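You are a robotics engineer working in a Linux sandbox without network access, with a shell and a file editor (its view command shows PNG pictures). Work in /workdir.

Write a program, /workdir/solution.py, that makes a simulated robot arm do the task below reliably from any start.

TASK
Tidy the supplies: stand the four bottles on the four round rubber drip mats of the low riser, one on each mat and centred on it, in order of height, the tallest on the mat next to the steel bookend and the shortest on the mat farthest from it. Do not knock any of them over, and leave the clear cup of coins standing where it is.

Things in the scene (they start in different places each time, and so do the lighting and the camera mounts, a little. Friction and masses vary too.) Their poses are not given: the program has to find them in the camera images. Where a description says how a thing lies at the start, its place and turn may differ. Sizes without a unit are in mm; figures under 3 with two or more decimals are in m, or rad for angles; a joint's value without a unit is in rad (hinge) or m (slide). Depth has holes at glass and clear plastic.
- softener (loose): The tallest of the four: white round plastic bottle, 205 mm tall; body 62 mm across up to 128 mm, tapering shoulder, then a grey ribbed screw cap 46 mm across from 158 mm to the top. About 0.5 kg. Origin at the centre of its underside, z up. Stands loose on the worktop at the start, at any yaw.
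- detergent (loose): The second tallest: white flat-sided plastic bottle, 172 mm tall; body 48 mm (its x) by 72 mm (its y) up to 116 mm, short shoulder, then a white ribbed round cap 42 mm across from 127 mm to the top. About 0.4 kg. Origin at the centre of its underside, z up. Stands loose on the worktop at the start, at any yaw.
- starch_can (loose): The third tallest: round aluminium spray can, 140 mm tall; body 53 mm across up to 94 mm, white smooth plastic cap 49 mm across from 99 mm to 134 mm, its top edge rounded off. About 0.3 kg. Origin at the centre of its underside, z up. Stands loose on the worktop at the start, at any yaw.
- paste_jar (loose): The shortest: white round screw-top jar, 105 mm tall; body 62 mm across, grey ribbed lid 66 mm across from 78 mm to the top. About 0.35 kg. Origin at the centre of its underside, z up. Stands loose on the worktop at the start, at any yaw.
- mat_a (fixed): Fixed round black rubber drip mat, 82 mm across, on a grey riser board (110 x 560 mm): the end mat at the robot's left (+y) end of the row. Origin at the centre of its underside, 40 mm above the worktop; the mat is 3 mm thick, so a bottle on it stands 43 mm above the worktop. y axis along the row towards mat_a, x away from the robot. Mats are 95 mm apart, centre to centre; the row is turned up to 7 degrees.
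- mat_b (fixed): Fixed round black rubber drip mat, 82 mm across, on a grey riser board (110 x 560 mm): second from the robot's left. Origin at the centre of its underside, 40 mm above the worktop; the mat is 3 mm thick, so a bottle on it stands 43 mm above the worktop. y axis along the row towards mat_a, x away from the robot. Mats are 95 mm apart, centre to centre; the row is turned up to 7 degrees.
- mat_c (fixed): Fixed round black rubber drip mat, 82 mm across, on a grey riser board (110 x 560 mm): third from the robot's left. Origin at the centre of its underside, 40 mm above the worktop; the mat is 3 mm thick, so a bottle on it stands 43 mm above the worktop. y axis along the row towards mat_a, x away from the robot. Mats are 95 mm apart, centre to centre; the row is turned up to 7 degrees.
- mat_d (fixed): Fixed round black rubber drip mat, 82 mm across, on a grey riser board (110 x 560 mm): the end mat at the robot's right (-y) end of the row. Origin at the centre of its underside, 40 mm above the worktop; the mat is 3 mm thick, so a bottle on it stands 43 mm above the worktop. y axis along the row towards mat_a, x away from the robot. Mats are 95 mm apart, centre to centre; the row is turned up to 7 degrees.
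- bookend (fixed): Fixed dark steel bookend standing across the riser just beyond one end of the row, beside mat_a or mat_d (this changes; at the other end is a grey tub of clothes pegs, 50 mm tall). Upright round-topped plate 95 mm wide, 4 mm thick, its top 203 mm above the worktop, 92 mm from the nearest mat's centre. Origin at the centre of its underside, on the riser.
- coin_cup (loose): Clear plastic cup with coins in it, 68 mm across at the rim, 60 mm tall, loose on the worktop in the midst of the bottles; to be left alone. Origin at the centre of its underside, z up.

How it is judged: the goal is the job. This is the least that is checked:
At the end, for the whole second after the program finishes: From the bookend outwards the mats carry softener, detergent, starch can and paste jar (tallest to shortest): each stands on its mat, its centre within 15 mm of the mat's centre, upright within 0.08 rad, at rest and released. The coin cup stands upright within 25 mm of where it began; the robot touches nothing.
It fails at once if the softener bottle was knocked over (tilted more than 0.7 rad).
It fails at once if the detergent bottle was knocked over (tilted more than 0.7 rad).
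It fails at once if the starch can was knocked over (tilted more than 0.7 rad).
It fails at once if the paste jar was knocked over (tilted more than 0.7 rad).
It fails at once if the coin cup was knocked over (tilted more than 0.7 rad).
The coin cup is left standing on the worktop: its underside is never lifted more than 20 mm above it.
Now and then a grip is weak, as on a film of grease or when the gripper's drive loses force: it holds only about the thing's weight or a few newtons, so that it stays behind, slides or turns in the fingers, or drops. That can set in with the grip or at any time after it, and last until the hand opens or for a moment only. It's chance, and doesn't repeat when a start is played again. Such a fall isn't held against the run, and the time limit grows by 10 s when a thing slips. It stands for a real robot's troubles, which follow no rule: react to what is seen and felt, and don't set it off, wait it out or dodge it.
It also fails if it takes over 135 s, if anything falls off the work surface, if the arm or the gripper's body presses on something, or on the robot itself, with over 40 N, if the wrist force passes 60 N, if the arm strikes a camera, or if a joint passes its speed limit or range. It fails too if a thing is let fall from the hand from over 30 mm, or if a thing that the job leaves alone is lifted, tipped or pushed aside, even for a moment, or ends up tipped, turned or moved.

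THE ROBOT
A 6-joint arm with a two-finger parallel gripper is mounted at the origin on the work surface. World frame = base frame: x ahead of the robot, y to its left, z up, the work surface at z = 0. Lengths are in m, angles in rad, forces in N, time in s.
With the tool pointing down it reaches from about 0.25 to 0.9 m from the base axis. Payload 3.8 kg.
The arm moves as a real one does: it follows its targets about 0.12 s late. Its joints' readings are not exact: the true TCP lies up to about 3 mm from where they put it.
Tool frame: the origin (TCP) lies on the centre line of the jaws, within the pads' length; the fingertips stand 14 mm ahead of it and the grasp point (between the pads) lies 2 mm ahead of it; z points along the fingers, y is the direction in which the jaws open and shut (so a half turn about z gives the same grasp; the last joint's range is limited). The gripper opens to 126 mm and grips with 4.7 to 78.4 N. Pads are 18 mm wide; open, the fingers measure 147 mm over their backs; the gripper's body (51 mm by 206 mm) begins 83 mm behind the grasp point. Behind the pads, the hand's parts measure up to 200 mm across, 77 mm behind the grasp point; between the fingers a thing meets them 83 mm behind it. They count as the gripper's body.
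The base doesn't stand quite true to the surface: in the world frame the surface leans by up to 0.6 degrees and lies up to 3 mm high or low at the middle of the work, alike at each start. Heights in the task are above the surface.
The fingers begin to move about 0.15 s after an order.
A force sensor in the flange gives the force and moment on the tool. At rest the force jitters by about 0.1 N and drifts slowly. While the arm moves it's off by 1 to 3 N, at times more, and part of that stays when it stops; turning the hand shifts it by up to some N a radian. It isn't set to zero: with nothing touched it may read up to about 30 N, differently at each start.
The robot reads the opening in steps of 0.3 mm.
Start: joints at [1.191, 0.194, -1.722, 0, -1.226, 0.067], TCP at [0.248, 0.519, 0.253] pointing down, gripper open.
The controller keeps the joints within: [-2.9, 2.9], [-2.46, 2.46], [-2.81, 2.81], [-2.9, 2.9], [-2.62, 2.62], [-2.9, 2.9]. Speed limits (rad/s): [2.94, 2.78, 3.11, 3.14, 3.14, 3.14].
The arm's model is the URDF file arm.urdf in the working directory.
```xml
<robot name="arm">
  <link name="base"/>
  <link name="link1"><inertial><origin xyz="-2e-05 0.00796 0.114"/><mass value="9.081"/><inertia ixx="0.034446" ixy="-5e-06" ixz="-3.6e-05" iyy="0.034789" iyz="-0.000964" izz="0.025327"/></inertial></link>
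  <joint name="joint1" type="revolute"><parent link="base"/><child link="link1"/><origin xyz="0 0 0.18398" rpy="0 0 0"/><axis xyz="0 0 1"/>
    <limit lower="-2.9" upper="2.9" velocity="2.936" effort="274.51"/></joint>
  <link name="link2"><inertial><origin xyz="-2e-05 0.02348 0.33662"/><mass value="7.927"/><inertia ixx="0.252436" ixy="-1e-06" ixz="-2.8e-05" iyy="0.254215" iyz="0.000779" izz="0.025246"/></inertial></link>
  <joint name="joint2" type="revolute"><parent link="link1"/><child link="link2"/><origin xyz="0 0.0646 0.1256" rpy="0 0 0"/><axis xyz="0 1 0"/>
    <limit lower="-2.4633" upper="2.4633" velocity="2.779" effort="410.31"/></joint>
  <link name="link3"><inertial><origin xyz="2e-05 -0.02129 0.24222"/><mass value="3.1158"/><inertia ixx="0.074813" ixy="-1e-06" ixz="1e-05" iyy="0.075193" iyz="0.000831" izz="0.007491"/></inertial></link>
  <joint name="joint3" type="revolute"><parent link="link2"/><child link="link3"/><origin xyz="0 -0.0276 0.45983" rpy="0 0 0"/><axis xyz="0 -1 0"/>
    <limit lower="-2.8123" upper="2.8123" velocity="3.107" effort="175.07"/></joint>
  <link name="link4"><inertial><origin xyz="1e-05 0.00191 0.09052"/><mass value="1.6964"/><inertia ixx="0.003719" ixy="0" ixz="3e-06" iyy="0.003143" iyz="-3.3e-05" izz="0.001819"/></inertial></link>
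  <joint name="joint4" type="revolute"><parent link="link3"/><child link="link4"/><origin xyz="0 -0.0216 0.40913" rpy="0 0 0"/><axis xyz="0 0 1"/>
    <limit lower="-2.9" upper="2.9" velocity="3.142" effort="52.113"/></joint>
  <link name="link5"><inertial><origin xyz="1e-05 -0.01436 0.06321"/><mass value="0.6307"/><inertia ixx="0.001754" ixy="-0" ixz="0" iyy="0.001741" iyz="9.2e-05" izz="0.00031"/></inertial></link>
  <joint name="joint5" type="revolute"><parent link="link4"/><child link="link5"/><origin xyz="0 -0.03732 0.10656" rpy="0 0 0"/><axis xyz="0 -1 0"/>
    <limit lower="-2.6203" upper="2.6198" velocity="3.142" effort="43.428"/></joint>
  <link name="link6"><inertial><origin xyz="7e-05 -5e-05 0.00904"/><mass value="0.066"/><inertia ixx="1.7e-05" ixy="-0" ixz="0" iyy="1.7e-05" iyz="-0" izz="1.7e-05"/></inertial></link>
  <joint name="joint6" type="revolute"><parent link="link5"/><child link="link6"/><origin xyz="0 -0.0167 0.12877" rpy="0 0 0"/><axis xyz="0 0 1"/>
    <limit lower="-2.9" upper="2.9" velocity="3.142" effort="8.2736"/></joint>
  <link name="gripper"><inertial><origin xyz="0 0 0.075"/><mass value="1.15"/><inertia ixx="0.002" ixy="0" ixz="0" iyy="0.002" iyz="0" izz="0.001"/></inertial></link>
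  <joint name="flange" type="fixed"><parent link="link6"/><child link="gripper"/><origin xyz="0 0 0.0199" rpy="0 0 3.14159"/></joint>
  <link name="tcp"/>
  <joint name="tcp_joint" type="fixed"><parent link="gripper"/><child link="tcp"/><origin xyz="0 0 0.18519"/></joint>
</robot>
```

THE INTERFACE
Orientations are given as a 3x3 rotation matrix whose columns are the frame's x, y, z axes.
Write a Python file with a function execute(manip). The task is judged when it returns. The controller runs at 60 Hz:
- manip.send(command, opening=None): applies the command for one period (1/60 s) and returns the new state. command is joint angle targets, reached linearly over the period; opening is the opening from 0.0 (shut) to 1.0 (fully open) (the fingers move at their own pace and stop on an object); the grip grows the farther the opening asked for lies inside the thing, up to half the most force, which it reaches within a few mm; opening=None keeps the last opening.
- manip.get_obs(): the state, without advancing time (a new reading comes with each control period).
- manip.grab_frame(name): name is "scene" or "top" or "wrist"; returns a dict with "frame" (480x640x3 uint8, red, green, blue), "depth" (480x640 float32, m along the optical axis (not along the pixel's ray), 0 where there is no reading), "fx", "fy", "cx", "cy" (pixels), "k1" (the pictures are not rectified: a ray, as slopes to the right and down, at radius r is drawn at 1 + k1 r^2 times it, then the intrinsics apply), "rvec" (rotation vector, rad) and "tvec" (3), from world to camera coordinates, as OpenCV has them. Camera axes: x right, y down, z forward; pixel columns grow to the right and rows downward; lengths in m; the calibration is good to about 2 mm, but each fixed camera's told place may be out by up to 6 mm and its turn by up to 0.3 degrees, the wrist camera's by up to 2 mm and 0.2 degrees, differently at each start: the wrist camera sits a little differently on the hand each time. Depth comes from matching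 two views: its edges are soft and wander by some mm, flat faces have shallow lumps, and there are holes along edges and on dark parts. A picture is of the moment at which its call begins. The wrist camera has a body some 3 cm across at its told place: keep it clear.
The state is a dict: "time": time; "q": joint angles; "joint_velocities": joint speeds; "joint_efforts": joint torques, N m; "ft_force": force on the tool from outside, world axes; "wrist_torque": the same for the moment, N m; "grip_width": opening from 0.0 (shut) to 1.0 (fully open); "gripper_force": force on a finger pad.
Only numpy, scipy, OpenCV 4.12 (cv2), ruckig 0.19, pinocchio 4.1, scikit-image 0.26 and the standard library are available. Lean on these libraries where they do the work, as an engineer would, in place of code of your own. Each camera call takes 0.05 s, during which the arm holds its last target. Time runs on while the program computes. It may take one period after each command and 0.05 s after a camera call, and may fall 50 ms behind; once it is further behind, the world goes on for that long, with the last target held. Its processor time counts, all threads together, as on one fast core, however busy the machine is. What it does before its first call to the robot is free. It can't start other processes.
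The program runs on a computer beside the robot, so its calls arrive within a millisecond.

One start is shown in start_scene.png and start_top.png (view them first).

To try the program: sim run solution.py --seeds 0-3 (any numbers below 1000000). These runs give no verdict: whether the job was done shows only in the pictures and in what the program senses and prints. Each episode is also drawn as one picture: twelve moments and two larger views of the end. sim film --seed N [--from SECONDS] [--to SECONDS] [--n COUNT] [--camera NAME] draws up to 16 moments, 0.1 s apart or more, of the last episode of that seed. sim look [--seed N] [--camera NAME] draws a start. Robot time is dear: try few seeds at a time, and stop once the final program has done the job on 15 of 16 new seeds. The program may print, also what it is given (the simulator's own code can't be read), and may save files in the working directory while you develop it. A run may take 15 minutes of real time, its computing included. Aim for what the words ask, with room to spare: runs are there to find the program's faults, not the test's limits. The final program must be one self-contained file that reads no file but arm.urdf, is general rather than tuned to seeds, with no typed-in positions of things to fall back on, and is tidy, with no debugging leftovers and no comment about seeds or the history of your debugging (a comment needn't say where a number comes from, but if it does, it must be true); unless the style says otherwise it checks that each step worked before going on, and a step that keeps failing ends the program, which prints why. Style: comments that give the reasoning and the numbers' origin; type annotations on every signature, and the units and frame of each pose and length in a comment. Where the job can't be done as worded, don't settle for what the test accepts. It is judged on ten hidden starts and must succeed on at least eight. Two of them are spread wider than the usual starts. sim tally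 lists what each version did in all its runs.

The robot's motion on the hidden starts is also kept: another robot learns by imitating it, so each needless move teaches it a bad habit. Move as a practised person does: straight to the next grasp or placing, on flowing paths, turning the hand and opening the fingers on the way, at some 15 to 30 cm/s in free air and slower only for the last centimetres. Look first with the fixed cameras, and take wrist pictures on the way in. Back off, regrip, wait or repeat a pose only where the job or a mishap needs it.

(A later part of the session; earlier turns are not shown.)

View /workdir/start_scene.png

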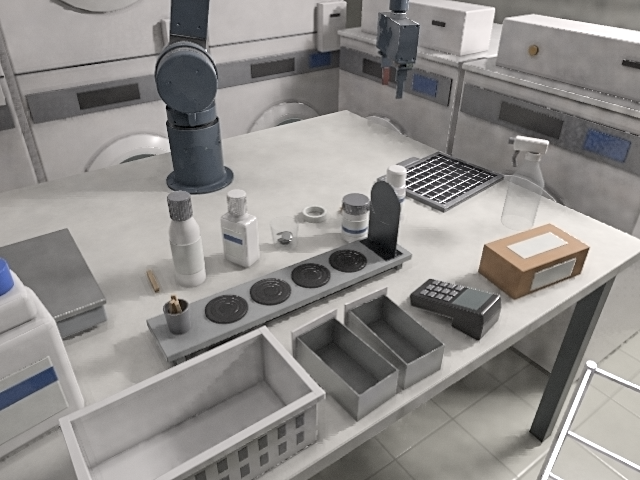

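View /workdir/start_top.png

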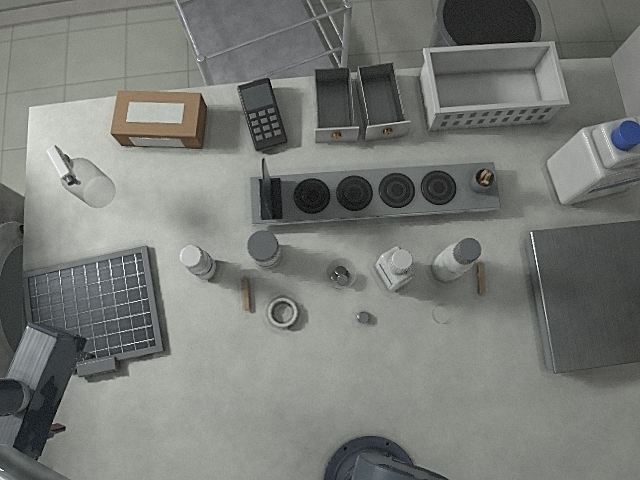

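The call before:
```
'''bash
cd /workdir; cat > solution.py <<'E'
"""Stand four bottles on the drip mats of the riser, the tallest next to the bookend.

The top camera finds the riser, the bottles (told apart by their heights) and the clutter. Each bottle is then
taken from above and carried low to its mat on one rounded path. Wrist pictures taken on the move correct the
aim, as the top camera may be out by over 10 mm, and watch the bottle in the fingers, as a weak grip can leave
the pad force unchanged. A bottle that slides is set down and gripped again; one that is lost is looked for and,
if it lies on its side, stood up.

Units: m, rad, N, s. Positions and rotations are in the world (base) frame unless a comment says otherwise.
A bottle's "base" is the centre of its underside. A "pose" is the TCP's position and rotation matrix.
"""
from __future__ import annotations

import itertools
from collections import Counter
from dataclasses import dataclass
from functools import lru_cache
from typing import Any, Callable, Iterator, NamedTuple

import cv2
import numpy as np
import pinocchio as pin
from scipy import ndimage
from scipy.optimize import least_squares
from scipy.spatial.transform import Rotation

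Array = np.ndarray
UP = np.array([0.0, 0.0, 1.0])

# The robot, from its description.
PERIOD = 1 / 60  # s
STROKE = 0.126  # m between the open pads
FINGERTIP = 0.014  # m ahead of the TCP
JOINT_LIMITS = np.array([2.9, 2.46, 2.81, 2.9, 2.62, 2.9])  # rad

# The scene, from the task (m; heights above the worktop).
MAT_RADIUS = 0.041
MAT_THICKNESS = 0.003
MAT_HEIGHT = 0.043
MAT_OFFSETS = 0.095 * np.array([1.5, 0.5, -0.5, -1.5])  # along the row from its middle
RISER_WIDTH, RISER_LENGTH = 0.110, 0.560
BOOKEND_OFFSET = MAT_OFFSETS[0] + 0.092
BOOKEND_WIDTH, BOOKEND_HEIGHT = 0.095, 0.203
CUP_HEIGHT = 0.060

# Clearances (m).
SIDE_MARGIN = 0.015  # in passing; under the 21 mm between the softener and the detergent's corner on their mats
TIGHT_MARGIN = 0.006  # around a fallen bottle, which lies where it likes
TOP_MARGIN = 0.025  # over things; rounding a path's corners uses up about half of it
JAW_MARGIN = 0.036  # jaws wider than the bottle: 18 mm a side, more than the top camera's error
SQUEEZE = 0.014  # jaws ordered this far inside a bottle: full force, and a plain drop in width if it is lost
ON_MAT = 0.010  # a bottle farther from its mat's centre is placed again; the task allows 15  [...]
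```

        # Clear plastic shows only as holes in the depth. Holes are taken to be as tall as the coin cup.
        rays = picture.rays[tidy(np.isnan(picture.z), 2) & ~ignored]
        level = worktop_z(picture.origin, plane) + CUP_HEIGHT
        clear = picture.origin + rays * ((level - picture.origin[2]) / rays[:, 2:])
        points = np.vstack([solid, clear])
        np.maximum.at(relief.grid, relief.index(points), points[:, 2].astype(np.float32))
        return relief

    def index(self, points: Array) -> tuple[Array, Array]:
        return tuple(((points[..., k] - self.corner[k]) / self.CELL + 0.5).astype(int).clip(0, self.SHAPE[k] - 1)
                     for k in (0, 1))

    def at(self, points: Array) -> Array:
        return self.grid[self.index(points)]

    def grown(self, margin: float) -> Relief:
        """A copy with everything wider by `margin` (m)."""
        size = 2 * round(margin / self.CELL) + 1
        return Relief(cv2.dilate(self.grid, cv2.getStructuringElement(cv2.MORPH_ELLIPSE, (size, size))), self.corner)

    def add_post(self, top: Array, radius: float) -> None:
        """Add an upright cylinder of the given radius (m) and centre of its top (m)."""
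        (i0, i1), (j0, j1) = self.index(top + np.array([[-radius], [radius]]))
        i, j = np.ogrid[i0:i1 + 1, j0:j1 + 1]
        inside = np.hypot(i * self.CELL + self.corner[0] - top[0], j * self.CELL + self.corner[1] - top[1]) < radius
        patch = self.grid[i0:i1 + 1, j0:j1 + 1]
        patch[inside] = np.maximum(patch[inside], top[2])


# ---------------------------------------------------------------------------------------------------- planning

@lru_cache
def hand_shape(opening: float, tilted: bool = False) -> Array:
    """Points (m, tool frame) on the hand. Only the parts' front faces can meet things while it points down."""
    boxes = [((-0.011, 0.011), (-opening / 2 - 0.011, opening / 2 + 0.011), (-0.075, FINGERTIP)),  # fingers
             ((-0.026, 0.026), (-0.103, 0.103), (-0.185, -0.075)),  # body
             ((0.026, 0.090), (-0.010, 0.035), (-0.190, -0.145))]  # camera, where its pictures put it
    if tilted:
        boxes.append(((-0.05, 0.05), (-0.05, 0.05), (-0.38, -0.185)))  # wrist, with a generous girth
    return np.vstack([lattice(x, y, z if tilted else (z[1], z[1]), pitch=0.022) for x, y, z in boxes])


def underside(kind: Kind, base: Array) -> Array:
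    """Points (m) on the underside of an upright bottle, in the frame that `base` is given in."""
    return np.vstack([circle(base, kind.radius, 16), circle(base, kind.radius / 2, 6)])


def headroom(pose: Pose, shape: Array, relief: Relief) -> float:
    """Least height (m) of the shape's points (tool frame) over the relief."""
    points = pose.position + shape @ pose.rotation.T
    return float((points[:, 2] - relief.at(points)).min())


def upper_hull(u: Array, z: Array) -> Array:
    """The lowest arch over the samples z(u): a path never dips between two things that it passes over."""
    hull: list[int] = []
    for i in range(len(u)):
        while len(hull) > 1 and ((z[hull[-1]] - z[hull[-2]]) * (u[i] - u[hull[-2]])
                                 <= (z[i] - z[hull[-2]]) * (u[hull[-1]] - u[hull[-2]])):
            hull.pop()
        hull.append(i)
    return np.interp(u, u[hull], z[hull])


@dataclass
class Route:
    """A path with corners between two poses."""
    start: Pose
    goal: Pose
    points: Array  # m, of the TCP
    turned: Array  # share of the turn from start to goal made at each point
    cost: float = 0.0  # m

    @classmethod
    def straight(cls, start: Pose, goal: Pose) -> Route:
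        return cls(start, goal, np.array([start.position, goal.position]), np.array([0.0, 1.0]))


def plan_route(start: Pose, goal: Pose, shape: Array, relief: Relief, floor: float) -> Route:
    """Up, across and down again, the shape (tool frame) clear of the relief and the TCP across above z = `floor`.

    The way across is straight, or bowed round a tall thing if that is shorter than going over it.
    """
    a, b = start.position, goal.position
    span, length = (b - a)[:2], apart(a, b)
    normal = np.array([-span[1], span[0]]) / max(length, 1e-6)
    turn = pin.log3(start.rotation.T @ goal.rotation)
    u = np.linspace(0, 1, int(length / 0.012 + np.linalg.norm(turn) / 0.08) + 8)
    turned = smoothstep(u)
    offsets = shape @ (start.rotation @ Rotation.from_rotvec(np.outer(turned, turn)).as_matrix()).transpose(0, 2, 1)
    best = None
    for along, aside in [(0.5, 0.0), *itertools.product((0.5, 0.1, 0.9), (0.06, -0.06, 0.13, -0.13, 0.22, -0.22))]:
        control = a[:2] + along * span + aside * normal
        track = np.outer((1 - u) ** 2, a[:2]) + np.outer(2 * u * (1 - u), control) + np.outer(u**2, b[:2])
        if aside and (np.hypot(*track.T).min() < 0.28 or abs(aside) > length):  # too near the base, or a loop
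            continue
        z = np.maximum((relief.at(track[:, None] + offsets[..., :2]) - offsets[..., 2]).max(1) + TOP_MARGIN, floor)
        z[0], z[-1] = max(z[0], a[2]), max(z[-1], b[2])
        climb = z.max() - max(z[0], z[-1])
        points = np.vstack([a, np.c_[track, upper_hull(u, z)], b])
        # Climbing counts extra: the lower a bottle is carried, the less harm if it drops.
        cost = np.linalg.norm(np.diff(points, axis=0), axis=1).sum() + climb
        if best is None or cost < best.cost:
            best = Route(start, goal, points, np.r_[0.0, turned, 1.0], cost)
        if not aside and climb < 0.02:
            break
    return best


class Move:
    """A route rounded off and timed, whose end can still be corrected while it runs."""

    def __init__(self, route: Route, creep: float = 0.0, pace: float = 1.0) -> None:
        """The last `creep` (m) go at touching speed; `pace` scales all speeds."""
        self.rotation = route.start.rotation
        self.turn = pin.log3(route.start.rotation.T @ route.goal.rotation)
        # Count turning as a fourth direction of travel, so that one speed limit covers both.
        weights = np.array([1.0, 1.0, 1.0, np.linalg.norm(self.turn) * CRUISE_SPEED / TURN_SPEED])
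        table = self.rounded(np.c_[route.points, route.turned], weights)
        times = self.timed(np.diff(table, axis=0) * weights, creep) / pace
        # Averaging over 7 periods takes the jerk out of the changes of speed.
        self.times = np.arange(0, times[-1] + 7 * PERIOD, PERIOD)
        table = np.stack([np.interp(self.times - 3 * PERIOD, times, column) for column in table.T], -1)
        table = ndimage.uniform_filter1d(table, 7, axis=0, mode="nearest")
        self.table = np.c_[table, np.zeros(len(table))]  # x, y, z (m), share of the turn, added pitch (rad)
        self.clock = 0.0

    @staticmethod
    def rounded(table: Array, weights: Array) -> Array:
        """The polyline in steps of about 2 mm, its corners blurred and its ends kept."""
        s = np.r_[0.0, np.cumsum(np.linalg.norm(np.diff(table, axis=0) * weights, axis=1) + 1e-9)]
        even = np.linspace(0, s[-1], max(int(s[-1] / 0.002), 16))
        table = np.stack([np.interp(even, s, column) for column in table.T], -1)
        pad = len(table) - 1
        padded = np.pad(table, ((pad, pad), (0, 0)), mode="reflect", reflect_type="odd")
        return ndimage.gaussian_filter1d(padded, min(CORNER / even[1], pad / 5), axis=0)[pad:-pad]

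    @staticmethod
    def timed(chords: Array, creep: float) -> Array:
        """Time (s) at the ends of the path's chords (m), going as fast as the limits allow."""
        ds = np.linalg.norm(chords, axis=1) + 1e-9
        s = np.r_[0.0, np.cumsum(ds)]
        bend = np.r_[0.0, np.linalg.norm(np.diff(chords / ds[:, None], axis=0), axis=1) / ds[1:], 0.0]
        limit = np.minimum(CRUISE_SPEED, np.sqrt(ACCELERATION / (bend + 1e-6)))
        # Ease off the spot: the joints lag unequally, and an abrupt start swerves the hand by some 7 mm.
        limit = np.minimum(limit, 0.04 + 5.0 * s)
        if creep:
            limit = np.minimum(limit, TOUCH_SPEED + 5.0 * np.maximum(s[-1] - s - creep, 0))
        limit[[0, -1]] = 0.0
        # The square of the speed changes by at most 2 a ds, forwards and backwards from each limit.
        ramp = 2 * ACCELERATION * s
        speed = np.sqrt(np.maximum(0, np.minimum(np.minimum.accumulate(limit**2 - ramp) + ramp,
                                                 np.minimum.accumulate((limit**2 + ramp)[::-1])[::-1] - ramp)))
        return np.r_[0.0, np.cumsum(2 * ds / (speed[1:] + speed[:-1]))]

    @property
    def done(self) -> bool:
        return self.clock >= self.times[-1]

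    @property
    def end(self) -> Array:
        """The TCP's last position (m)."""
        return self.table[-1, :3].copy()

    def pose(self, time: float) -> Pose:
        *position, turned, pitch = (np.interp(time, self.times, column) for column in self.table.T)
        return Pose(np.array(position), pitched(self.rotation @ pin.exp3(turned * self.turn), pitch))

    def retarget(self, end: Array, pitch: float = 0.0) -> None:
        """End at this position (m) and added pitch (rad) instead, blending the change in over 0.3 s."""
        change = np.array([*(end - self.end), 0.0, pitch - self.table[-1, 4]])
        while self.times[-1] < self.clock + 0.3:
            self.times = np.r_[self.times, self.times[-1] + PERIOD]
            self.table = np.vstack([self.table, self.table[-1]])
        self.table += np.outer(smoothstep((self.times - self.clock) / 0.3), change)


# ------------------------------------------------------------------------------------------------------- robot

class Arm:
    """The robot, commanded by TCP poses."""

    def __init__(self, manip: Any) -> None:
        self.model = pin.buildModelFromUrdf("arm.urdf")
        self.data = self.model.createData()
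        self.tcp = self.model.getFrameId("tcp")
        self.manip = manip
        self.state = manip.get_obs()
        self.command = np.array(self.state["q"])  # rad, last joint targets
        self.target = self.forward(self.command)  # the pose they stand for
        self.opening = STROKE  # m, ordered
        self.forces = [np.array(self.state["ft_force"])]  # N, one for each command
        self.owed: list[float] = []  # periods to make up after a picture

    def forward(self, q: Array) -> Pose:
        pin.framesForwardKinematics(self.model, self.data, np.asarray(q))
        placement = self.data.oMf[self.tcp]
        return Pose(placement.translation.copy(), placement.rotation.copy())

    def inverse(self, pose: Pose, q: Array) -> Array | None:
        """Joint angles (rad) for the pose near `q`, by damped Newton steps; None if out of reach or range."""
        for _ in range(30):
            now = self.forward(q)
            error = np.r_[pose.position - now.position, pin.log3(pose.rotation @ now.rotation.T)]
            if np.abs(error).max() < 1e-5:
                return q if np.all(np.abs(q) < JOINT_LIMITS - 0.03) else None
            jacobian = pin.computeFrameJacobian(self.model, self.data, q, self.tcp, pin.LOCAL_WORLD_ALIGNED)
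            step = jacobian.T @ np.linalg.solve(jacobian @ jacobian.T + 1e-5 * np.eye(6), error)
            q = q + step / max(1.0, 2 * np.abs(step).max())
        return None

    def rehearse(self, move: Move, q: Array) -> Array | None:
        """Joint angles (rad) at the end of the move begun at `q`; None if the arm could not follow it calmly."""
        for time in np.arange(0.1, move.times[-1] + 0.1, 0.1):
            before, q = q, self.inverse(move.pose(time), q)
            # Stay under 2 rad/s, and off the straight wrist (joint 5 at zero), where joints 4 and 6 would spin.
            if q is None or np.abs(q - before).max() > 0.2 or q[4] > -0.25:
                return None
        return q

    def joints(self) -> Array:
        """Positions (m) of the base, the joints and the TCP."""
        position = self.pose.position
        return np.array([placement.translation for placement in self.data.oMi] + [position])

    @property
    def pose(self) -> Pose:
        """Where the hand is, as opposed to where it was sent."""
        return self.forward(self.state["q"])

    @property
    def width(self) -> float:
        """Distance (m) between the pads."""
        return self.state["grip_width"] * STROKE

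    @property
    def jolt(self) -> Array:
        """Change (N) of the wrist force over the last ten commands; unlike the force, it has no unknown zero."""
        return self.forces[-1] - np.mean(self.forces[-12:][:4], 0)

    def send(self, pose: Pose) -> None:
        q = self.inverse(pose, self.command)
        if q is None:
            raise Failure(f"the arm cannot reach {pose.position.round(3)}")
        self.command, self.target = q, pose
        self.state = self.manip.send(q, self.opening / STROKE)
        self.forces.append(np.array(self.state["ft_force"]))

    def wait(self, timeout: float, until: Callable[[], bool] = lambda: False) -> bool:
        """Stand still for up to `timeout` (s); says whether the condition came true."""
        for _ in range(round(timeout / PERIOD)):
            self.send(self.target)
            if until():
                return True
        return False

    def advance(self, move: Move, periods: float = 1.0) -> None:
        move.clock += PERIOD * (periods + (self.owed.pop() if self.owed else 0.0))
        self.send(move.pose(move.clock))

    def follow(self, move: Move, until: Callable[[], bool] = lambda: False) -> None:
        """Run a move of the empty hand to its end, or until the condition holds."""
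        while not move.done and not until():
            self.advance(move)
            if move.clock > 0.3 and np.linalg.norm(self.jolt) > BUMP_FORCE:  # by then a release has died away
                self.send(move.pose(move.clock - 0.25))  # where the lagging hand was just before the bump
                self.wait(0.3)
                raise Mishap("the hand bumped into something")

    def brake(self, move: Move) -> None:
        """Come to a stop along the move's path."""
        self.owed = []
        for rate in np.linspace(1, 0, 10)[1:]:
            self.advance(move, rate)

    def halt(self) -> None:
        """Stop at the present height, giving up the lead that the target has over the hand."""
        self.send(Pose(np.array([*self.target.position[:2], self.pose.position[2]]), self.target.rotation))

    def look(self, camera: str, correction: Array | float = 0.0) -> Picture:
        return Picture(self.manip.grab_frame(camera), correction)

    def glance(self, move: Move) -> Picture:
        """A wrist picture on the move.

        The target stands still for the picture's three periods. Half of them are run ahead before it and half
        made up after it, and the arm's lag smooths that into an even speed.
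        """
        self.advance(move, 1.5)
        self.advance(move, 2.0)
        self.owed = [0.5, 1.0]
        return self.look("wrist")


# --------------------------------------------------------------------------------------------------------- job

class Job:
    """What is known of the scene, and the steps that tidy it."""

    def __init__(self, manip: Any) -> None:
        self.arm = Arm(manip)
        self.home = self.arm.target  # the start pose leaves the top camera a free view
        self.correction = np.zeros(3)  # m, from the top camera's idea of a place to the wrist camera's
        self.aligned = False
        picture, self.plane, self.row, self.standing = self.first_look()
        self.fallen: dict[Kind, Lying] = {}
        clutter = Relief.of_clutter(picture, self.plane, self.movable_pixels(picture))
        # The bookend is too thin to show well from above, so it is drawn in from its description.
        for across in np.linspace(-BOOKEND_WIDTH / 2, BOOKEND_WIDTH / 2, 20):
            foot = self.row.point(across, self.row.bookend_side * BOOKEND_OFFSET)
            clutter.add_post(foot + (BOOKEND_HEIGHT - MAT_HEIGHT) * UP, 0.004)
        self.clutter = {margin: clutter.grown(margin) for margin in (SIDE_MARGIN, TIGHT_MARGIN)}
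        self.arm.look("wrist")  # prepares that camera's rays now, which would hold up a move

    # Looking.

    def first_look(self) -> tuple[Picture, Array, Row, dict[Kind, Array]]:
        """The top picture, the worktop's plane, the row and the bottles' bases (m)."""
        for _ in range(TRIES):
            picture = self.arm.look("top")
            plane = fit_worktop(picture)
            row = find_row(picture, plane)
            if row is None:
                missing = ["riser with its mats and bookend"]
                continue
            bases = {kind: find_standing(picture, plane, row, kind) for kind in KINDS}
            missing = [kind.name for kind, base in bases.items() if base is None]
            if not missing:
                return picture, plane, row, bases
        raise Failure(f"the top camera does not find the {', '.join(missing)}")

    def movable_pixels(self, picture: Picture) -> Array:
        """Mask of the standing bottles and the robot, with their soft edges."""
        mask = np.zeros(picture.z.shape, bool)
        for kind, base in self.standing.items():
            mask |= picture.outline(np.vstack([circle(base + z * UP, kind.radius + 0.01) for z in (0, kind.height)]))
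        for ends in itertools.pairwise(self.arm.joints()):
            mask |= picture.outline(np.vstack([circle(end + z * UP, 0.125) for end in ends for z in (-0.03, 0.08)]))
        return mask

    def relief(self, standing: dict[Kind, Array], margin: float = SIDE_MARGIN, but: Kind | None = None) -> Relief:
        """The clutter and all bottles except `but`, each wider by `margin` (m)."""
        clutter = self.clutter[margin]
        relief = Relief(clutter.grid + np.float32(self.correction[2]), clutter.corner + self.correction[:2])
        for kind, base in standing.items():
            if kind != but:
                relief.add_post(base + kind.height * UP, kind.radius + margin)
        for kind, lying in self.fallen.items():
            if kind != but:
                for along in np.linspace(0, kind.height, 8):
                    relief.add_post(lying.base + along * lying.axis + kind.radius * UP, lying.width / 2 + margin)
        return relief

    def align(self, offset: Array) -> None:
        """Move all that the top camera found by `offset` (m): its error is much the same over the whole scene."""
        self.correction, self.aligned = offset, True
        self.standing = {kind: base + offset for kind, base in self.standing.items()}
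        self.row.centre = self.row.centre + offset
        self.plane = self.plane + offset[2] * UP

    def observe(self, picture: Picture, sought: Kind) -> bool:
        """Update the standing bottles and the row from a wrist picture; says whether `sought` was seen."""
        found = {kind: locate_cap(picture, kind, base) for kind, base in self.standing.items()}
        if found[sought] is None:
            return False
        if not self.aligned:
            self.align(found[sought] - self.standing[sought])
        self.standing |= {kind: base for kind, base in found.items() if base is not None}
        self.row = fit_mats(picture, self.row, 0.009) or self.row
        return True

    def unplaced(self) -> list[Kind]:
        return [kind for kind in KINDS
                if kind not in self.standing or np.linalg.norm(self.standing[kind] - self.row.mat(kind)) > ON_MAT]

    # Planning.

    def grip_pose(self, kind: Kind, base: Array, relief: Relief) -> Pose | None:
        """The pose for holding the bottle standing at `base`, with room to open the fingers.

        Every grip is on a round part, so any yaw will do. The jaws across the row fit between the bottles on the
        mats; the same yaw, or the nearest that is free, spares the hand from turning.
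        """
        shape = hand_shape(kind.grip_width + JAW_MARGIN)
        for yaw in self.row.angle + np.pi / 2 + np.radians(sorted(range(-180, 91, 10), key=abs)):
            pose = Pose(base + kind.grip_height * UP, hand_down(yaw))
            in_range = abs(np.arctan2(base[1], base[0]) - yaw) < JOINT_LIMITS[5] - 0.2
            if in_range and headroom(pose, shape, relief) > 0.004:
                return pose
        return None

    def carry_route(self, kind: Kind, start: Pose, goal: Pose, relief: Relief) -> Route:
        """A route with the bottle in hand, higher than the coin cup throughout, as the cameras barely see that."""
        shape = np.vstack([hand_shape(kind.grip_width), underside(kind, kind.grip_height * UP)])
        floor = worktop_z(goal.position, self.plane) + CUP_HEIGHT + TOP_MARGIN + kind.grip_height
        return plan_route(start, goal, shape, relief, floor)

    def plan_order(self, todo: list[Kind]) -> list[Kind]:
        """The order with the least travel, counting the ways round and over the other bottles."""
        @lru_cache
        def carry_cost(kind: Kind, before: frozenset[Kind]) -> float:
            relief = self.relief(self.standing | {k: self.row.mat(k) for k in before}, but=kind)
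            start, goal = (self.grip_pose(kind, base, relief) for base in (self.standing[kind], self.row.mat(kind)))
            if start is None or goal is None or not self.is_free(kind, self.row.mat(kind), relief):
                return np.inf
            route = self.carry_route(kind, start, goal, relief)
            return route.cost + route.points[:, 2].max() - kind.grip_height

        def total(order: tuple[Kind, ...]) -> float:
            starts = [self.arm.target.position] + [self.row.mat(kind) for kind in order]
            return sum(apart(starts[i], self.standing[kind]) + carry_cost(kind, frozenset(order[:i]))
                       for i, kind in enumerate(order))

        return list(min(itertools.permutations(todo), key=total))

    @staticmethod
    def is_free(kind: Kind, base: Array, relief: Relief, allowed: float = 0.03) -> bool:
        """Whether nothing is mapped more than `allowed` (m) above `base` where the bottle would stand.

        The default passes the mats, whose dark faces leave holes that are mapped as tall as the coin cup.
        """
        return bool(relief.at(underside(kind, base)).max() < base[2] + allowed)

    def free_spots(self, kind: Kind, near: Array) -> Iterator[Array]:
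        """Bases (m) on bare worktop on the robot's side of the riser, the nearest to `near` first."""
        relief = self.relief(self.standing, but=kind)
        offsets = lattice((-0.24, 0.24), (-0.24, 0.24), (0.0, 0.0), pitch=0.015)
        spots = near + offsets[np.argsort(np.hypot(offsets[:, 0], offsets[:, 1]))]
        spots[:, 2] = worktop_z(spots, self.plane)
        reach = np.hypot(spots[:, 0], spots[:, 1])
        for spot in spots[(reach > 0.33) & (reach < 0.68) & (self.row.local(spots)[0] < 0)]:
            if self.is_free(kind, spot, relief, allowed=0.006):
                yield spot

    # Taking and placing.

    def fetch(self, kind: Kind) -> None:
        """Go to the standing bottle, sight it on the way in and grip it."""
        arm, base = self.arm, self.standing[kind]
        goal = self.grip_pose(kind, base, self.relief(self.standing, but=kind))
        if goal is None:
            raise Failure(f"there is no room for the hand at the {kind.name}")
        opening = kind.grip_width + JAW_MARGIN
        cap_level = base[2] + kind.height + FINGERTIP  # the TCP's z when the fingertips pass the cap's top
        if apart(arm.target.position, base) < 0.012 and arm.target.position[2] < cap_level + 0.03:
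            # Just let go of, and measured then: the fingers need only go down it again.
            arm.follow(Move(Route.straight(arm.target, Pose(goal.position, arm.target.rotation))))
        else:
            start = arm.target
            move = Move(plan_route(start, goal, hand_shape(max(opening, arm.opening)), self.relief(self.standing),
                                   cap_level + 0.045))
            arm.follow(move, lambda: apart(arm.target.position, start.position) > 0.03
                       or apart(arm.target.position, base) < 0.03)
            arm.opening = opening  # now that the fingers are off the last bottle
            # From farther off, the hand's body may hide most of the cap.
            arm.follow(move, lambda: apart(arm.pose.position, base) < 0.045 and arm.target.position[2] > cap_level)
            while not self.observe(arm.glance(move), kind):
                if move.done or arm.target.position[2] < cap_level + 0.02:
                    arm.brake(move)
                    raise Mishap("it is not where it was last seen")
                for _ in range(2):
                    arm.advance(move)
            move.retarget(self.standing[kind] + kind.grip_height * UP)
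            arm.follow(move)
        self.grip(kind.grip_width)

    def grip(self, width: float) -> None:
        """Close on a thing of the given width (m)."""
        arm = self.arm
        arm.opening = width - SQUEEZE
        arm.wait(0.9, lambda: arm.state["gripper_force"] > 25)
        if abs(arm.width - width) > 0.008:
            raise Mishap(f"the jaws closed to {arm.width * 1000:.0f} mm instead of {width * 1000:.0f} mm")

    def check_grip(self, move: Move) -> None:
        """Stop if the jaws have closed to their order, which they can do only when empty."""
        if self.arm.width < self.arm.opening + 0.003:
            self.arm.brake(move)
            raise Mishap("it slipped out of the fingers")

    def release(self, width: float) -> None:
        """Open from a thing of the given width (m), until the pads are clear of it."""
        arm = self.arm
        arm.opening = width + JAW_MARGIN
        if not arm.wait(1.0, lambda: arm.width > width + 0.012):
            raise Failure("the gripper does not open")

    def deliver(self, kind: Kind) -> None:
        """Carry the gripped bottle to its mat, or to the nearest safe place if it slides, and let go of it."""
        arm, origin = self.arm, self.standing[kind]
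        relief = self.relief(self.standing, but=kind)
        goal = self.grip_pose(kind, self.row.mat(kind), relief)
        spot = None
        if goal is None or not self.is_free(kind, self.row.mat(kind), relief):
            # A dropped bottle stands in the way, so this one steps aside to make room for that one's move.
            spot = next(self.free_spots(kind, origin), origin)
            goal = Pose(spot + kind.grip_height * UP, arm.target.rotation)
        carry = Carry(self, kind)
        route = self.carry_route(kind, arm.target, goal, relief)
        if not carry.run(route, spot, may_give_up=True):
            print(f"The {kind.name} slides in the fingers; setting it down to grip it again.")
            if carry.base()[2] > origin[2] + 0.004 or apart(carry.base(), origin) > 0.01:
                carry.set_down(origin, relief)
        self.release(kind.grip_width)
        hold = measure_hold(arm.look("wrist"), arm.pose, kind)
        if hold is None or abs(hold.tilt - carry.hold.tilt) > 0.1:
            raise Mishap("it does not stand where it was let go")
        self.standing[kind] = arm.pose.position + arm.pose.rotation @ hold.top - kind.height * UP

    def withdraw(self, kind: Kind) -> None:
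        """Lift the fingers clear of the last bottle and see that it stands."""
        arm = self.arm
        above = np.array([*arm.target.position[:2], self.standing[kind][2] + kind.height + FINGERTIP + 0.05])
        arm.follow(Move(Route.straight(arm.target, Pose(above, arm.target.rotation))))
        if not self.observe(arm.look("wrist"), kind):
            raise Mishap("it is not seen on its mat")

    # Mending.

    def search(self, kind: Kind) -> None:
        """Find the bottle again: under the hand if it still stands there, else all four from the top camera."""
        arm = self.arm
        self.standing.pop(kind, None)
        self.fallen.pop(kind, None)
        if arm.opening < kind.grip_width + JAW_MARGIN:
            self.release(kind.grip_width)
        # High enough for the fingertips to clear the tallest bottle standing on the riser.
        safe = self.row.centre[2] + KINDS[0].height + FINGERTIP + TOP_MARGIN
        above = np.array([*arm.target.position[:2], max(safe, arm.target.position[2] + 0.01)])
        arm.follow(Move(Route.straight(arm.target, Pose(above, arm.target.rotation))))
        base = self.settled(lambda: find_standing(arm.look("wrist"), self.plane, self.row, kind), misses=2)
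        if base is not None:
            self.standing[kind] = base
            return
        arm.follow(Move(plan_route(arm.target, self.home, hand_shape(STROKE), self.relief(self.standing), safe)))
        for _ in range(TRIES):
            arm.wait(0.3)
            missing = self.survey()
            if not missing:
                return
        raise Failure(f"the {', '.join(kind.name for kind in missing)} cannot be found")

    def settled(self, locate: Callable[[], Array | None], misses: int) -> Array | None:
        """A position (m) once two looks running agree on it, since a dropped bottle rocks or rolls for a while."""
        before = None
        for _ in range(20):
            now = locate()
            misses -= now is None
            if misses == 0 or (now is not None and before is not None and apart(now, before) < 0.002):
                return now
            before = now
            self.arm.wait(0.2)
        return None

    def survey(self) -> list[Kind]:
        """Place all bottles anew from the top camera; gives those that are not found."""
        picture = self.arm.look("top", self.correction)
        before, self.standing, self.fallen = self.standing, {}, {}
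        for kind in KINDS:
            base = find_standing(picture, self.plane, self.row, kind)
            if base is not None:
                # The wrist camera's earlier figure is the better one for a bottle that has not moved.
                self.standing[kind] = before[kind] if kind in before and apart(base, before[kind]) < 0.008 else base
        for kind in set(KINDS) - set(self.standing):
            lying = find_lying(picture, self.plane, self.relief(self.standing, TIGHT_MARGIN), kind)
            if lying is not None:
                self.fallen[kind] = lying
        return [kind for kind in KINDS if kind not in self.standing and kind not in self.fallen]

    def inspect_fallen(self, kind: Kind) -> None:
        """Look closely at a fallen bottle: only the wrist camera can tell the ends of the can or the jar apart."""
        arm, lying = self.arm, self.fallen[kind]
        rotation = hand_down(self.row.angle + np.pi / 2)
        # The camera is 69 mm off the tool's axis, and from 0.29 m it sees a bottle's whole length past the hand.
        position = lying.base + lying.axis * kind.height / 2 - 0.04 * rotation[:, 0]
        position[2] = worktop_z(position, self.plane) + 0.29
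        arm.opening = STROKE
        arm.follow(Move(plan_route(arm.target, Pose(position, rotation), hand_shape(STROKE),
                                   self.relief(self.standing), position[2])))
        known = self.relief(self.standing, TIGHT_MARGIN, but=kind)

        def locate() -> Array | None:
            found = find_lying(arm.look("wrist"), self.plane, known, kind)
            if found is None:
                return None
            self.fallen[kind] = found
            return found.base

        if self.settled(locate, misses=3) is None:
            raise Mishap("it is not seen lying still")

    def plan_righting(self, kind: Kind) -> tuple[Move, Move, Move] | None:
        """Moves to a fallen bottle, with it to a free spot upright, and away from it.

        Standing it up takes a quarter turn about the jaws. The hand shares that out: it grips leaning towards
        the cap, and ends leaning the other way.
        """
        arm, lying = self.arm, self.fallen[kind]
        tight, wide = (self.relief(self.standing, margin, but=kind) for margin in (TIGHT_MARGIN, SIDE_MARGIN))
        hand = hand_shape(lying.width + JAW_MARGIN, tilted=True)
        side = np.cross(UP, lying.axis) / np.hypot(*lying.axis[:2])
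        frame = np.c_[np.cross(side, lying.axis), side, lying.axis]  # the bottle's axes; its x points down
        height = min(0.55 * kind.height, kind.shoulder - 0.025)  # on the body, near the centre of mass
        position = lying.base + height * lying.axis
        spots = list(itertools.islice(self.free_spots(kind, position), 0, 200, 20))
        for lean, flip in itertools.product(np.radians([45, 30, 15]), (0.0, np.pi)):
            in_bottle = pitched(hand_down(0.0), np.pi / 2 - lean) @ pin.exp3(flip * UP)  # the tool's axes
            grip = Pose(position, frame @ in_bottle)
            if headroom(grip, hand, tight) < 0.003:
                continue
            reach = Move(plan_route(arm.target, grip, hand, self.relief(self.standing), 0.0), pace=0.8)
            at_grip = arm.rehearse(reach, arm.command)
            if at_grip is None:
                continue
            bottle = np.vstack([underside(kind, z * UP) for z in np.linspace(-height, kind.height - height, 6)])
            loaded = np.vstack([hand, bottle @ in_bottle])
            heading = np.arctan2(lying.axis[1], lying.axis[0])
            for turn, spot in itertools.product(np.radians(sorted(range(-120, 121, 30), key=abs)), spots):
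                upright = Pose(spot + (height - OVERTRAVEL) * UP, pin.exp3((heading + turn) * UP) @ in_bottle)
                if headroom(upright, hand, wide) < 0.003:
                    continue
                lift = Move(plan_route(grip, upright, loaded, wide, 0.0), creep=0.02, pace=0.8)
                at_spot = arm.rehearse(lift, at_grip)
                leave = self.plan_leaving(kind, spot, upright, hand) if at_spot is not None else None
                if leave is not None and arm.rehearse(leave, at_spot) is not None:
                    return reach, lift, leave
        return None

    def plan_leaving(self, kind: Kind, base: Array, start: Pose, hand: Array) -> Move | None:
        """Back off a righted bottle along the leaning fingers, and turn down to hover over it."""
        goal = self.grip_pose(kind, base, self.relief(self.standing, but=kind))
        if goal is None:
            return None
        hover = Pose(base + (kind.height + FINGERTIP + 0.07) * UP, goal.rotation)
        back = Pose(start.position - 0.08 * start.rotation[:, 2], start.rotation)
        route = plan_route(back, hover, hand, self.relief(self.standing | {kind: base}), 0.0)
        return Move(Route(start, hover, np.vstack([start.position, route.points]), np.r_[0.0, route.turned]), pace=0.8)

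    def stand_up(self, kind: Kind) -> None:
        """Stand a fallen bottle on the worktop, from where it is fetched like any other."""
        arm = self.arm
        self.inspect_fallen(kind)
        moves = self.plan_righting(kind)
        if moves is None:
            raise Failure(f"the {kind.name} has fallen where the hand cannot stand it up")
        reach, lift, leave = moves
        width = self.fallen[kind].width
        arm.opening = width + JAW_MARGIN
        try:
            arm.follow(reach)
            self.grip(width)
            while not lift.done:
                arm.advance(lift)
                self.check_grip(lift)
                if np.linalg.norm(arm.target.position - lift.end) < 0.03 and arm.jolt[2] > TOUCH_FORCE:
                    arm.halt()
                    break
        except Mishap:
            self.release(width)
            self.level_hand()
            raise
        self.release(width)
        leave.table[:, 2] += arm.target.position[2] - lift.end[2]  # it starts from where the touch came
        arm.follow(leave)
        del self.fallen[kind]
        self.standing[kind] = np.array([*lift.end[:2], worktop_z(lift.end, self.plane)])
        if not self.observe(arm.look("wrist"), kind):
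            raise Mishap("it did not stay standing")

    def level_hand(self) -> None:
        """Rise above the bottles and point the leaning hand down again."""
        arm = self.arm
        start = arm.target
        above = np.array([*start.position[:2], self.row.centre[2] + KINDS[0].height + 0.06])
        goal = Pose(above, hand_down(self.row.angle + np.pi / 2))
        move = Move(plan_route(start, goal, hand_shape(arm.opening, tilted=True), self.relief({}), above[2]), pace=0.6)
        if arm.rehearse(move, arm.command) is None:
            raise Failure("the hand cannot be turned back down")
        arm.follow(move)

    def run(self) -> None:
        order: list[Kind] = []
        tries: Counter[Kind] = Counter()
        while todo := self.unplaced():
            order = [kind for kind in order if kind in todo]
            if not self.fallen and len(order) < len(todo):
                order = self.plan_order(todo)
            kind = next(iter(self.fallen)) if self.fallen else order[0]
            tries[kind] += 1
            if tries[kind] > TRIES + 2:
                raise Failure(f"the {kind.name} is still not on its mat after {tries[kind] - 1} tries")
            try:
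                if kind in self.fallen:
                    self.stand_up(kind)
                    continue
                self.fetch(kind)
                self.deliver(kind)
                if not self.unplaced():
                    self.withdraw(kind)
            except Mishap as mishap:
                print(f"Trouble with the {kind.name} at {self.arm.state['time']:.1f} s: {mishap}.")
                self.search(kind)
                order = []


class Carry:
    """One bottle's time in the fingers, under the wrist camera's eye."""
    GLANCE_INTERVAL = 0.22  # s; a weak grip lets a bottle slide out in about this time

    def __init__(self, job: Job, kind: Kind) -> None:
        self.job, self.arm, self.kind = job, job.arm, kind
        hold = measure_hold(self.arm.look("wrist"), self.arm.pose, kind)
        if hold is None:
            raise Mishap("it is not seen between the fingers")
        self.tilt_bias = hold.tilt  # rad; it still stands upright, so this is the measurement's own error
        self.hold = Hold(hold.top, 0.0)
        self.slides = 0  # pictures running in which it had slid on

    def base(self) -> Array:
        """Where the bottle's base is now (m)."""
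        pose = self.arm.pose
        return pose.position + pose.rotation @ self.hold.base(self.kind)

    def watch(self, picture: Picture) -> None:
        """Update the hold and the row from a wrist picture."""
        hold = measure_hold(picture, self.arm.pose, self.kind)
        if hold is not None:
            self.slides = self.slides + 1 if hold.top[2] - self.hold.top[2] > 0.002 else 0
            tilt = hold.tilt - self.tilt_bias
            self.hold = Hold(hold.top, tilt if abs(tilt) > 0.025 else 0.0)  # less than that is noise
        self.job.row = fit_mats(picture, self.job.row, 0.009) or self.job.row

    def is_failing(self, origin: Array) -> bool:
        """Whether the bottle has stayed behind at `origin` (m), keeps sliding, or has little left to slide on."""
        stayed = self.slides > 0 and self.base()[2] < origin[2] + 0.004
        return stayed or self.slides > 1 or FINGERTIP - self.hold.top[2] < 0.018

    def aim(self, move: Move, rotation: Array, base: Array) -> None:
        """Make the move end with the bottle upright at `base` (m), however it now sits in the fingers."""
        held = pitched(rotation, -self.hold.tilt) @ self.hold.base(self.kind)
        move.retarget(base - held - OVERTRAVEL * UP, -self.hold.tilt)

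    def run(self, route: Route, spot: Array | None, may_give_up: bool) -> bool:
        """Follow the route until the bottle stands at `spot` (m), or on its mat if that is None.

        Gives False, with the arm stopped, if it may give up and the grip fails while the goal is still far.
        """
        arm, job = self.arm, self.job
        origin, start_z = self.base(), arm.pose.position[2]

        def place() -> Array:
            return job.row.mat(self.kind) if spot is None else spot

        # The route ends where the hand as it holds the bottle now has to be; `aim` adds what changes later.
        route.points[-1] = place() - route.goal.rotation @ self.hold.base(self.kind) - OVERTRAVEL * UP
        move = Move(route, creep=OVERTRAVEL + 0.003)
        self.aim(move, route.goal.rotation, place())
        last_glance = -np.inf
        while not move.done:
            arm.advance(move)
            job.check_grip(move)
            over_goal = apart(arm.target.position, move.end) < 0.015
            sinking = move.pose(move.clock + PERIOD).position[2] < arm.target.position[2]
            if over_goal and sinking and move.clock > 0.3 and arm.jolt[2] > TOUCH_FORCE:
                arm.halt()
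                break
            # The first picture comes as soon as a bottle that stays behind would show; none near the touch.
            under_way = abs(arm.pose.position[2] - start_z) > 0.004 or move.clock > 0.5
            landing = over_goal and sinking and arm.target.position[2] - move.end[2] < 0.022
            if under_way and not landing and move.clock > last_glance + self.GLANCE_INTERVAL - 3 * PERIOD:
                self.watch(arm.glance(move))
                last_glance = move.clock
                if may_give_up and self.is_failing(origin) and (not over_goal or not sinking):
                    if apart(arm.target.position, move.end) > 0.06 or apart(self.base(), origin) < 0.01:
                        arm.brake(move)
                        return False
                self.aim(move, route.goal.rotation, place())
        self.land(place())
        return True

    def set_down(self, origin: Array, relief: Relief) -> None:
        """Put the bottle on the nearest place that is known to be free: bare worktop, its mat or `origin` (m)."""
        arm, job, kind = self.arm, self.job, self.kind
        here = arm.target.position
        places = [origin, *itertools.islice(job.free_spots(kind, here), 1)]
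        if job.is_free(kind, job.row.mat(kind), relief):
            places.append(job.row.mat(kind))
        shape = np.vstack([hand_shape(kind.grip_width), underside(kind, self.hold.base(kind))])
        routes = []
        for place in places:
            goal = job.grip_pose(kind, place, relief)
            if goal is not None and apart(here, place) < 0.015:
                routes.append((Route.straight(arm.target, Pose(goal.position, arm.target.rotation)), place))
            elif goal is not None:
                routes.append((plan_route(arm.target, goal, shape, relief, 0.0), place))
        route, place = min(routes, key=lambda option: option[0].cost)
        self.run(route, place, may_give_up=False)

    def land(self, place: Array) -> None:
        """Make sure that the bottle is down on `place` (m) before it is let go; a felt touch may be a false one."""
        arm = self.arm
        for _ in range(TRIES):
            if self.base()[2] - place[2] < 0.005:
                return
            self.watch(arm.look("wrist"))
            gap = self.base()[2] - place[2]
            if gap < 0.005:
                return
            lower = Pose(arm.target.position - (gap + OVERTRAVEL) * UP, arm.target.rotation)
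            move, before = Move(Route.straight(arm.target, lower), creep=gap + OVERTRAVEL), arm.forces[-1][2]
            while not move.done and arm.forces[-1][2] - before < TOUCH_FORCE:
                arm.advance(move)
                self.job.check_grip(move)
            arm.halt()
        raise Failure(f"something is under the {self.kind.name} where it was to be put down")


def execute(manip: Any) -> None:
    try:
        job = Job(manip)
        job.run()
    except (Failure, Mishap) as reason:
        print(f"Stopped: {reason}.")
        return
    offsets = (f"{kind.name} {apart(job.standing[kind], job.row.mat(kind)) * 1000:.0f} mm" for kind in KINDS)
    print(f"Done. Measured from the mats' centres: {', '.join(offsets)}.")
E
cat > t1.py <<'E'
from u import *
import solution as S,time
np.set_printoptions(precision=4,suppress=True,linewidth=150)
class M:
    def __init__(s,d): s.d=d
    def get_obs(s): return s.d['obs']
    def grab_frame(s,n): return s.d[n]
if __name__=='__main__':
  ims=[]
  for s in range(1,7):
    d=load(s);t=time.process_time();j=S.Job(M(d));t1=time.process_time()
    o=j.plan_order(list(S.KINDS));t2=time.process_time()
    print(s,j.row,[k.name for k in o],round(t1-t,2),round(t2-t1,2))
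    R=j.relief(j.standing)
    im=cv2.applyColorMap(np.clip(R.grid/.22*255,0,255).astype('uint8'),cv2.COLORMAP_TURBO);px=lambda p:tuple(int(v) for v in R.index(np.array(p))[::-1])
    b=dict(j.standing)
    for k in o:
        rl=j.relief(b,but=k);p0,p1=j.grip_pose(k,b[k],rl),j.grip_pose(k,j.row.mat(k),rl);r=j.carry_route(k,p0,p1,rl)
        print('  ',k.name,b[k],np.round([np.arctan2(p.rotation[1,0],p.rotation[0,0]) for p in(p0,p1)],2),round(r.points[:,2].max()-k.grip_height,3));b[k]=j.row.mat(k)
        cv2.circle(im,px(b[k]),13,(0,0,0));cv2.polylines(im,[np.array([px(p) for p in r.points])],False,(255,255,255))
    ims.append(im[::-1,::-1])
  cv2.imwrite('pics/m.png',np.vstack([np.hstack(ims[:3]),np.hstack(ims[3:])]))
E
OMP_NUM_THREADS=1 python3 t1.py
```

View /workdir/pics/m.png

```text
1 Row(centre=array([0.6123, 0.1212, 0.0444]), angle=np.float64(0.10885925255556202), bookend_side=-1) ['detergent', 'starch can', 'softener', 'paste jar'] 0.45 0.11
   detergent [0.436  0.321  0.0002] [1.68 1.68] 0.087
   starch can [ 0.4826  0.1563 -0.0001] [1.68 1.68] 0.087
   softener [ 0.4979 -0.0166  0.0006] [1.68 1.68] 0.087
   paste jar [ 0.5524 -0.281   0.0017] [1.68 1.68] 0.118
2 Row(centre=array([ 0.6194, -0.0845,  0.0498]), angle=np.float64(-0.0967506259692708), bookend_side=1) ['softener', 'starch can', 'paste jar', 'detergent'] 0.2 0.08
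   softener [0.4962 0.2876 0.003 ] [1.47 1.47] 0.091
   starch can [0.4992 0.0417 0.0046] [1.12 1.47] 0.092
   paste jar [ 0.3925 -0.2389  0.0056] [1.47 1.47] 0.093
   detergent [ 0.4781 -0.1338  0.0049] [1.47 1.47] 0.092
3 Row(centre=array([ 0.659 , -0.0773,  0.0475]), angle=np.float64(0.024083337759358652), bookend_side=1) ['softener', 'starch can', 'detergent', 'paste jar'] 0.14 0.12
   softener [ 0.3871  0.3177 -0.    ] [1.59 1.59] 0.089
   starch can [ 0.5361 -0.0686  0.0049] [1.59 1.59] 0.091
   detergent [ 0.4936 -0.269   0.0065] [1.59 1.59] 0.09
   paste jar [0.4739 0.0253 0.0029] [1.59 1.59] 0.092
4 Row(centre=array([ 0.5865, -0.1015,  0.0433]), angle=np.float64(-0.10444359541917284), bookend_side=-1) ['paste jar', 'starch can', 'detergent', 'softener'] 0.14 0.09
   paste jar [ 0.4722  0.3044 -0.0029] [1.47 1.47] 0.096
   starch can [ 0.4666  0.0805 -0.0021] [1.47 1.47] 0.085
   detergent [ 0.4443 -0.1922 -0.0002] [1.47 1.47] 0.086
   softener [ 0.4033 -0.2949  0.    ] [1.47 1.47] 0.087
5 Row(centre=array([ 0.652 , -0.0109,  0.0456]), angle=np.float64(-0.05369843725084247), bookend_side=1) ['starch can', 'detergent', 'paste jar', 'softener'] 0.12 0.15
   starch can [ 0.4974  0.2834 -0.0004] [1.52 1.52] 0.088
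   detergent [ 0.4591 -0.1963  0.0034] [1.52 1.52] 0.088
   paste jar [0.5107 0.0918 0.    ] [1.87 1.52] 0.089
   softener [ 0.3296 -0.3301  0.0038] [1.52 1.52] 0.087
6 Row(centre=array([0.6464, 0.0038, 0.0482]), angle=np.float64(-0.02291116960062353), bookend_side=1) ['detergent', 'paste jar', 'starch can', 'softener'] 0.12 0.1
   detergent [ 0.5298  0.3098 -0.0006] [1.55 1.55] 0.09
   paste jar [ 0.3839 -0.2147  0.0062] [1.55 1.55] 0.092
   starch can [ 0.564  -0.3281  0.0078] [1.55 1.55] 0.091
   softener [0.4807 0.0628 0.0035] [1.55 1.55] 0.089
```

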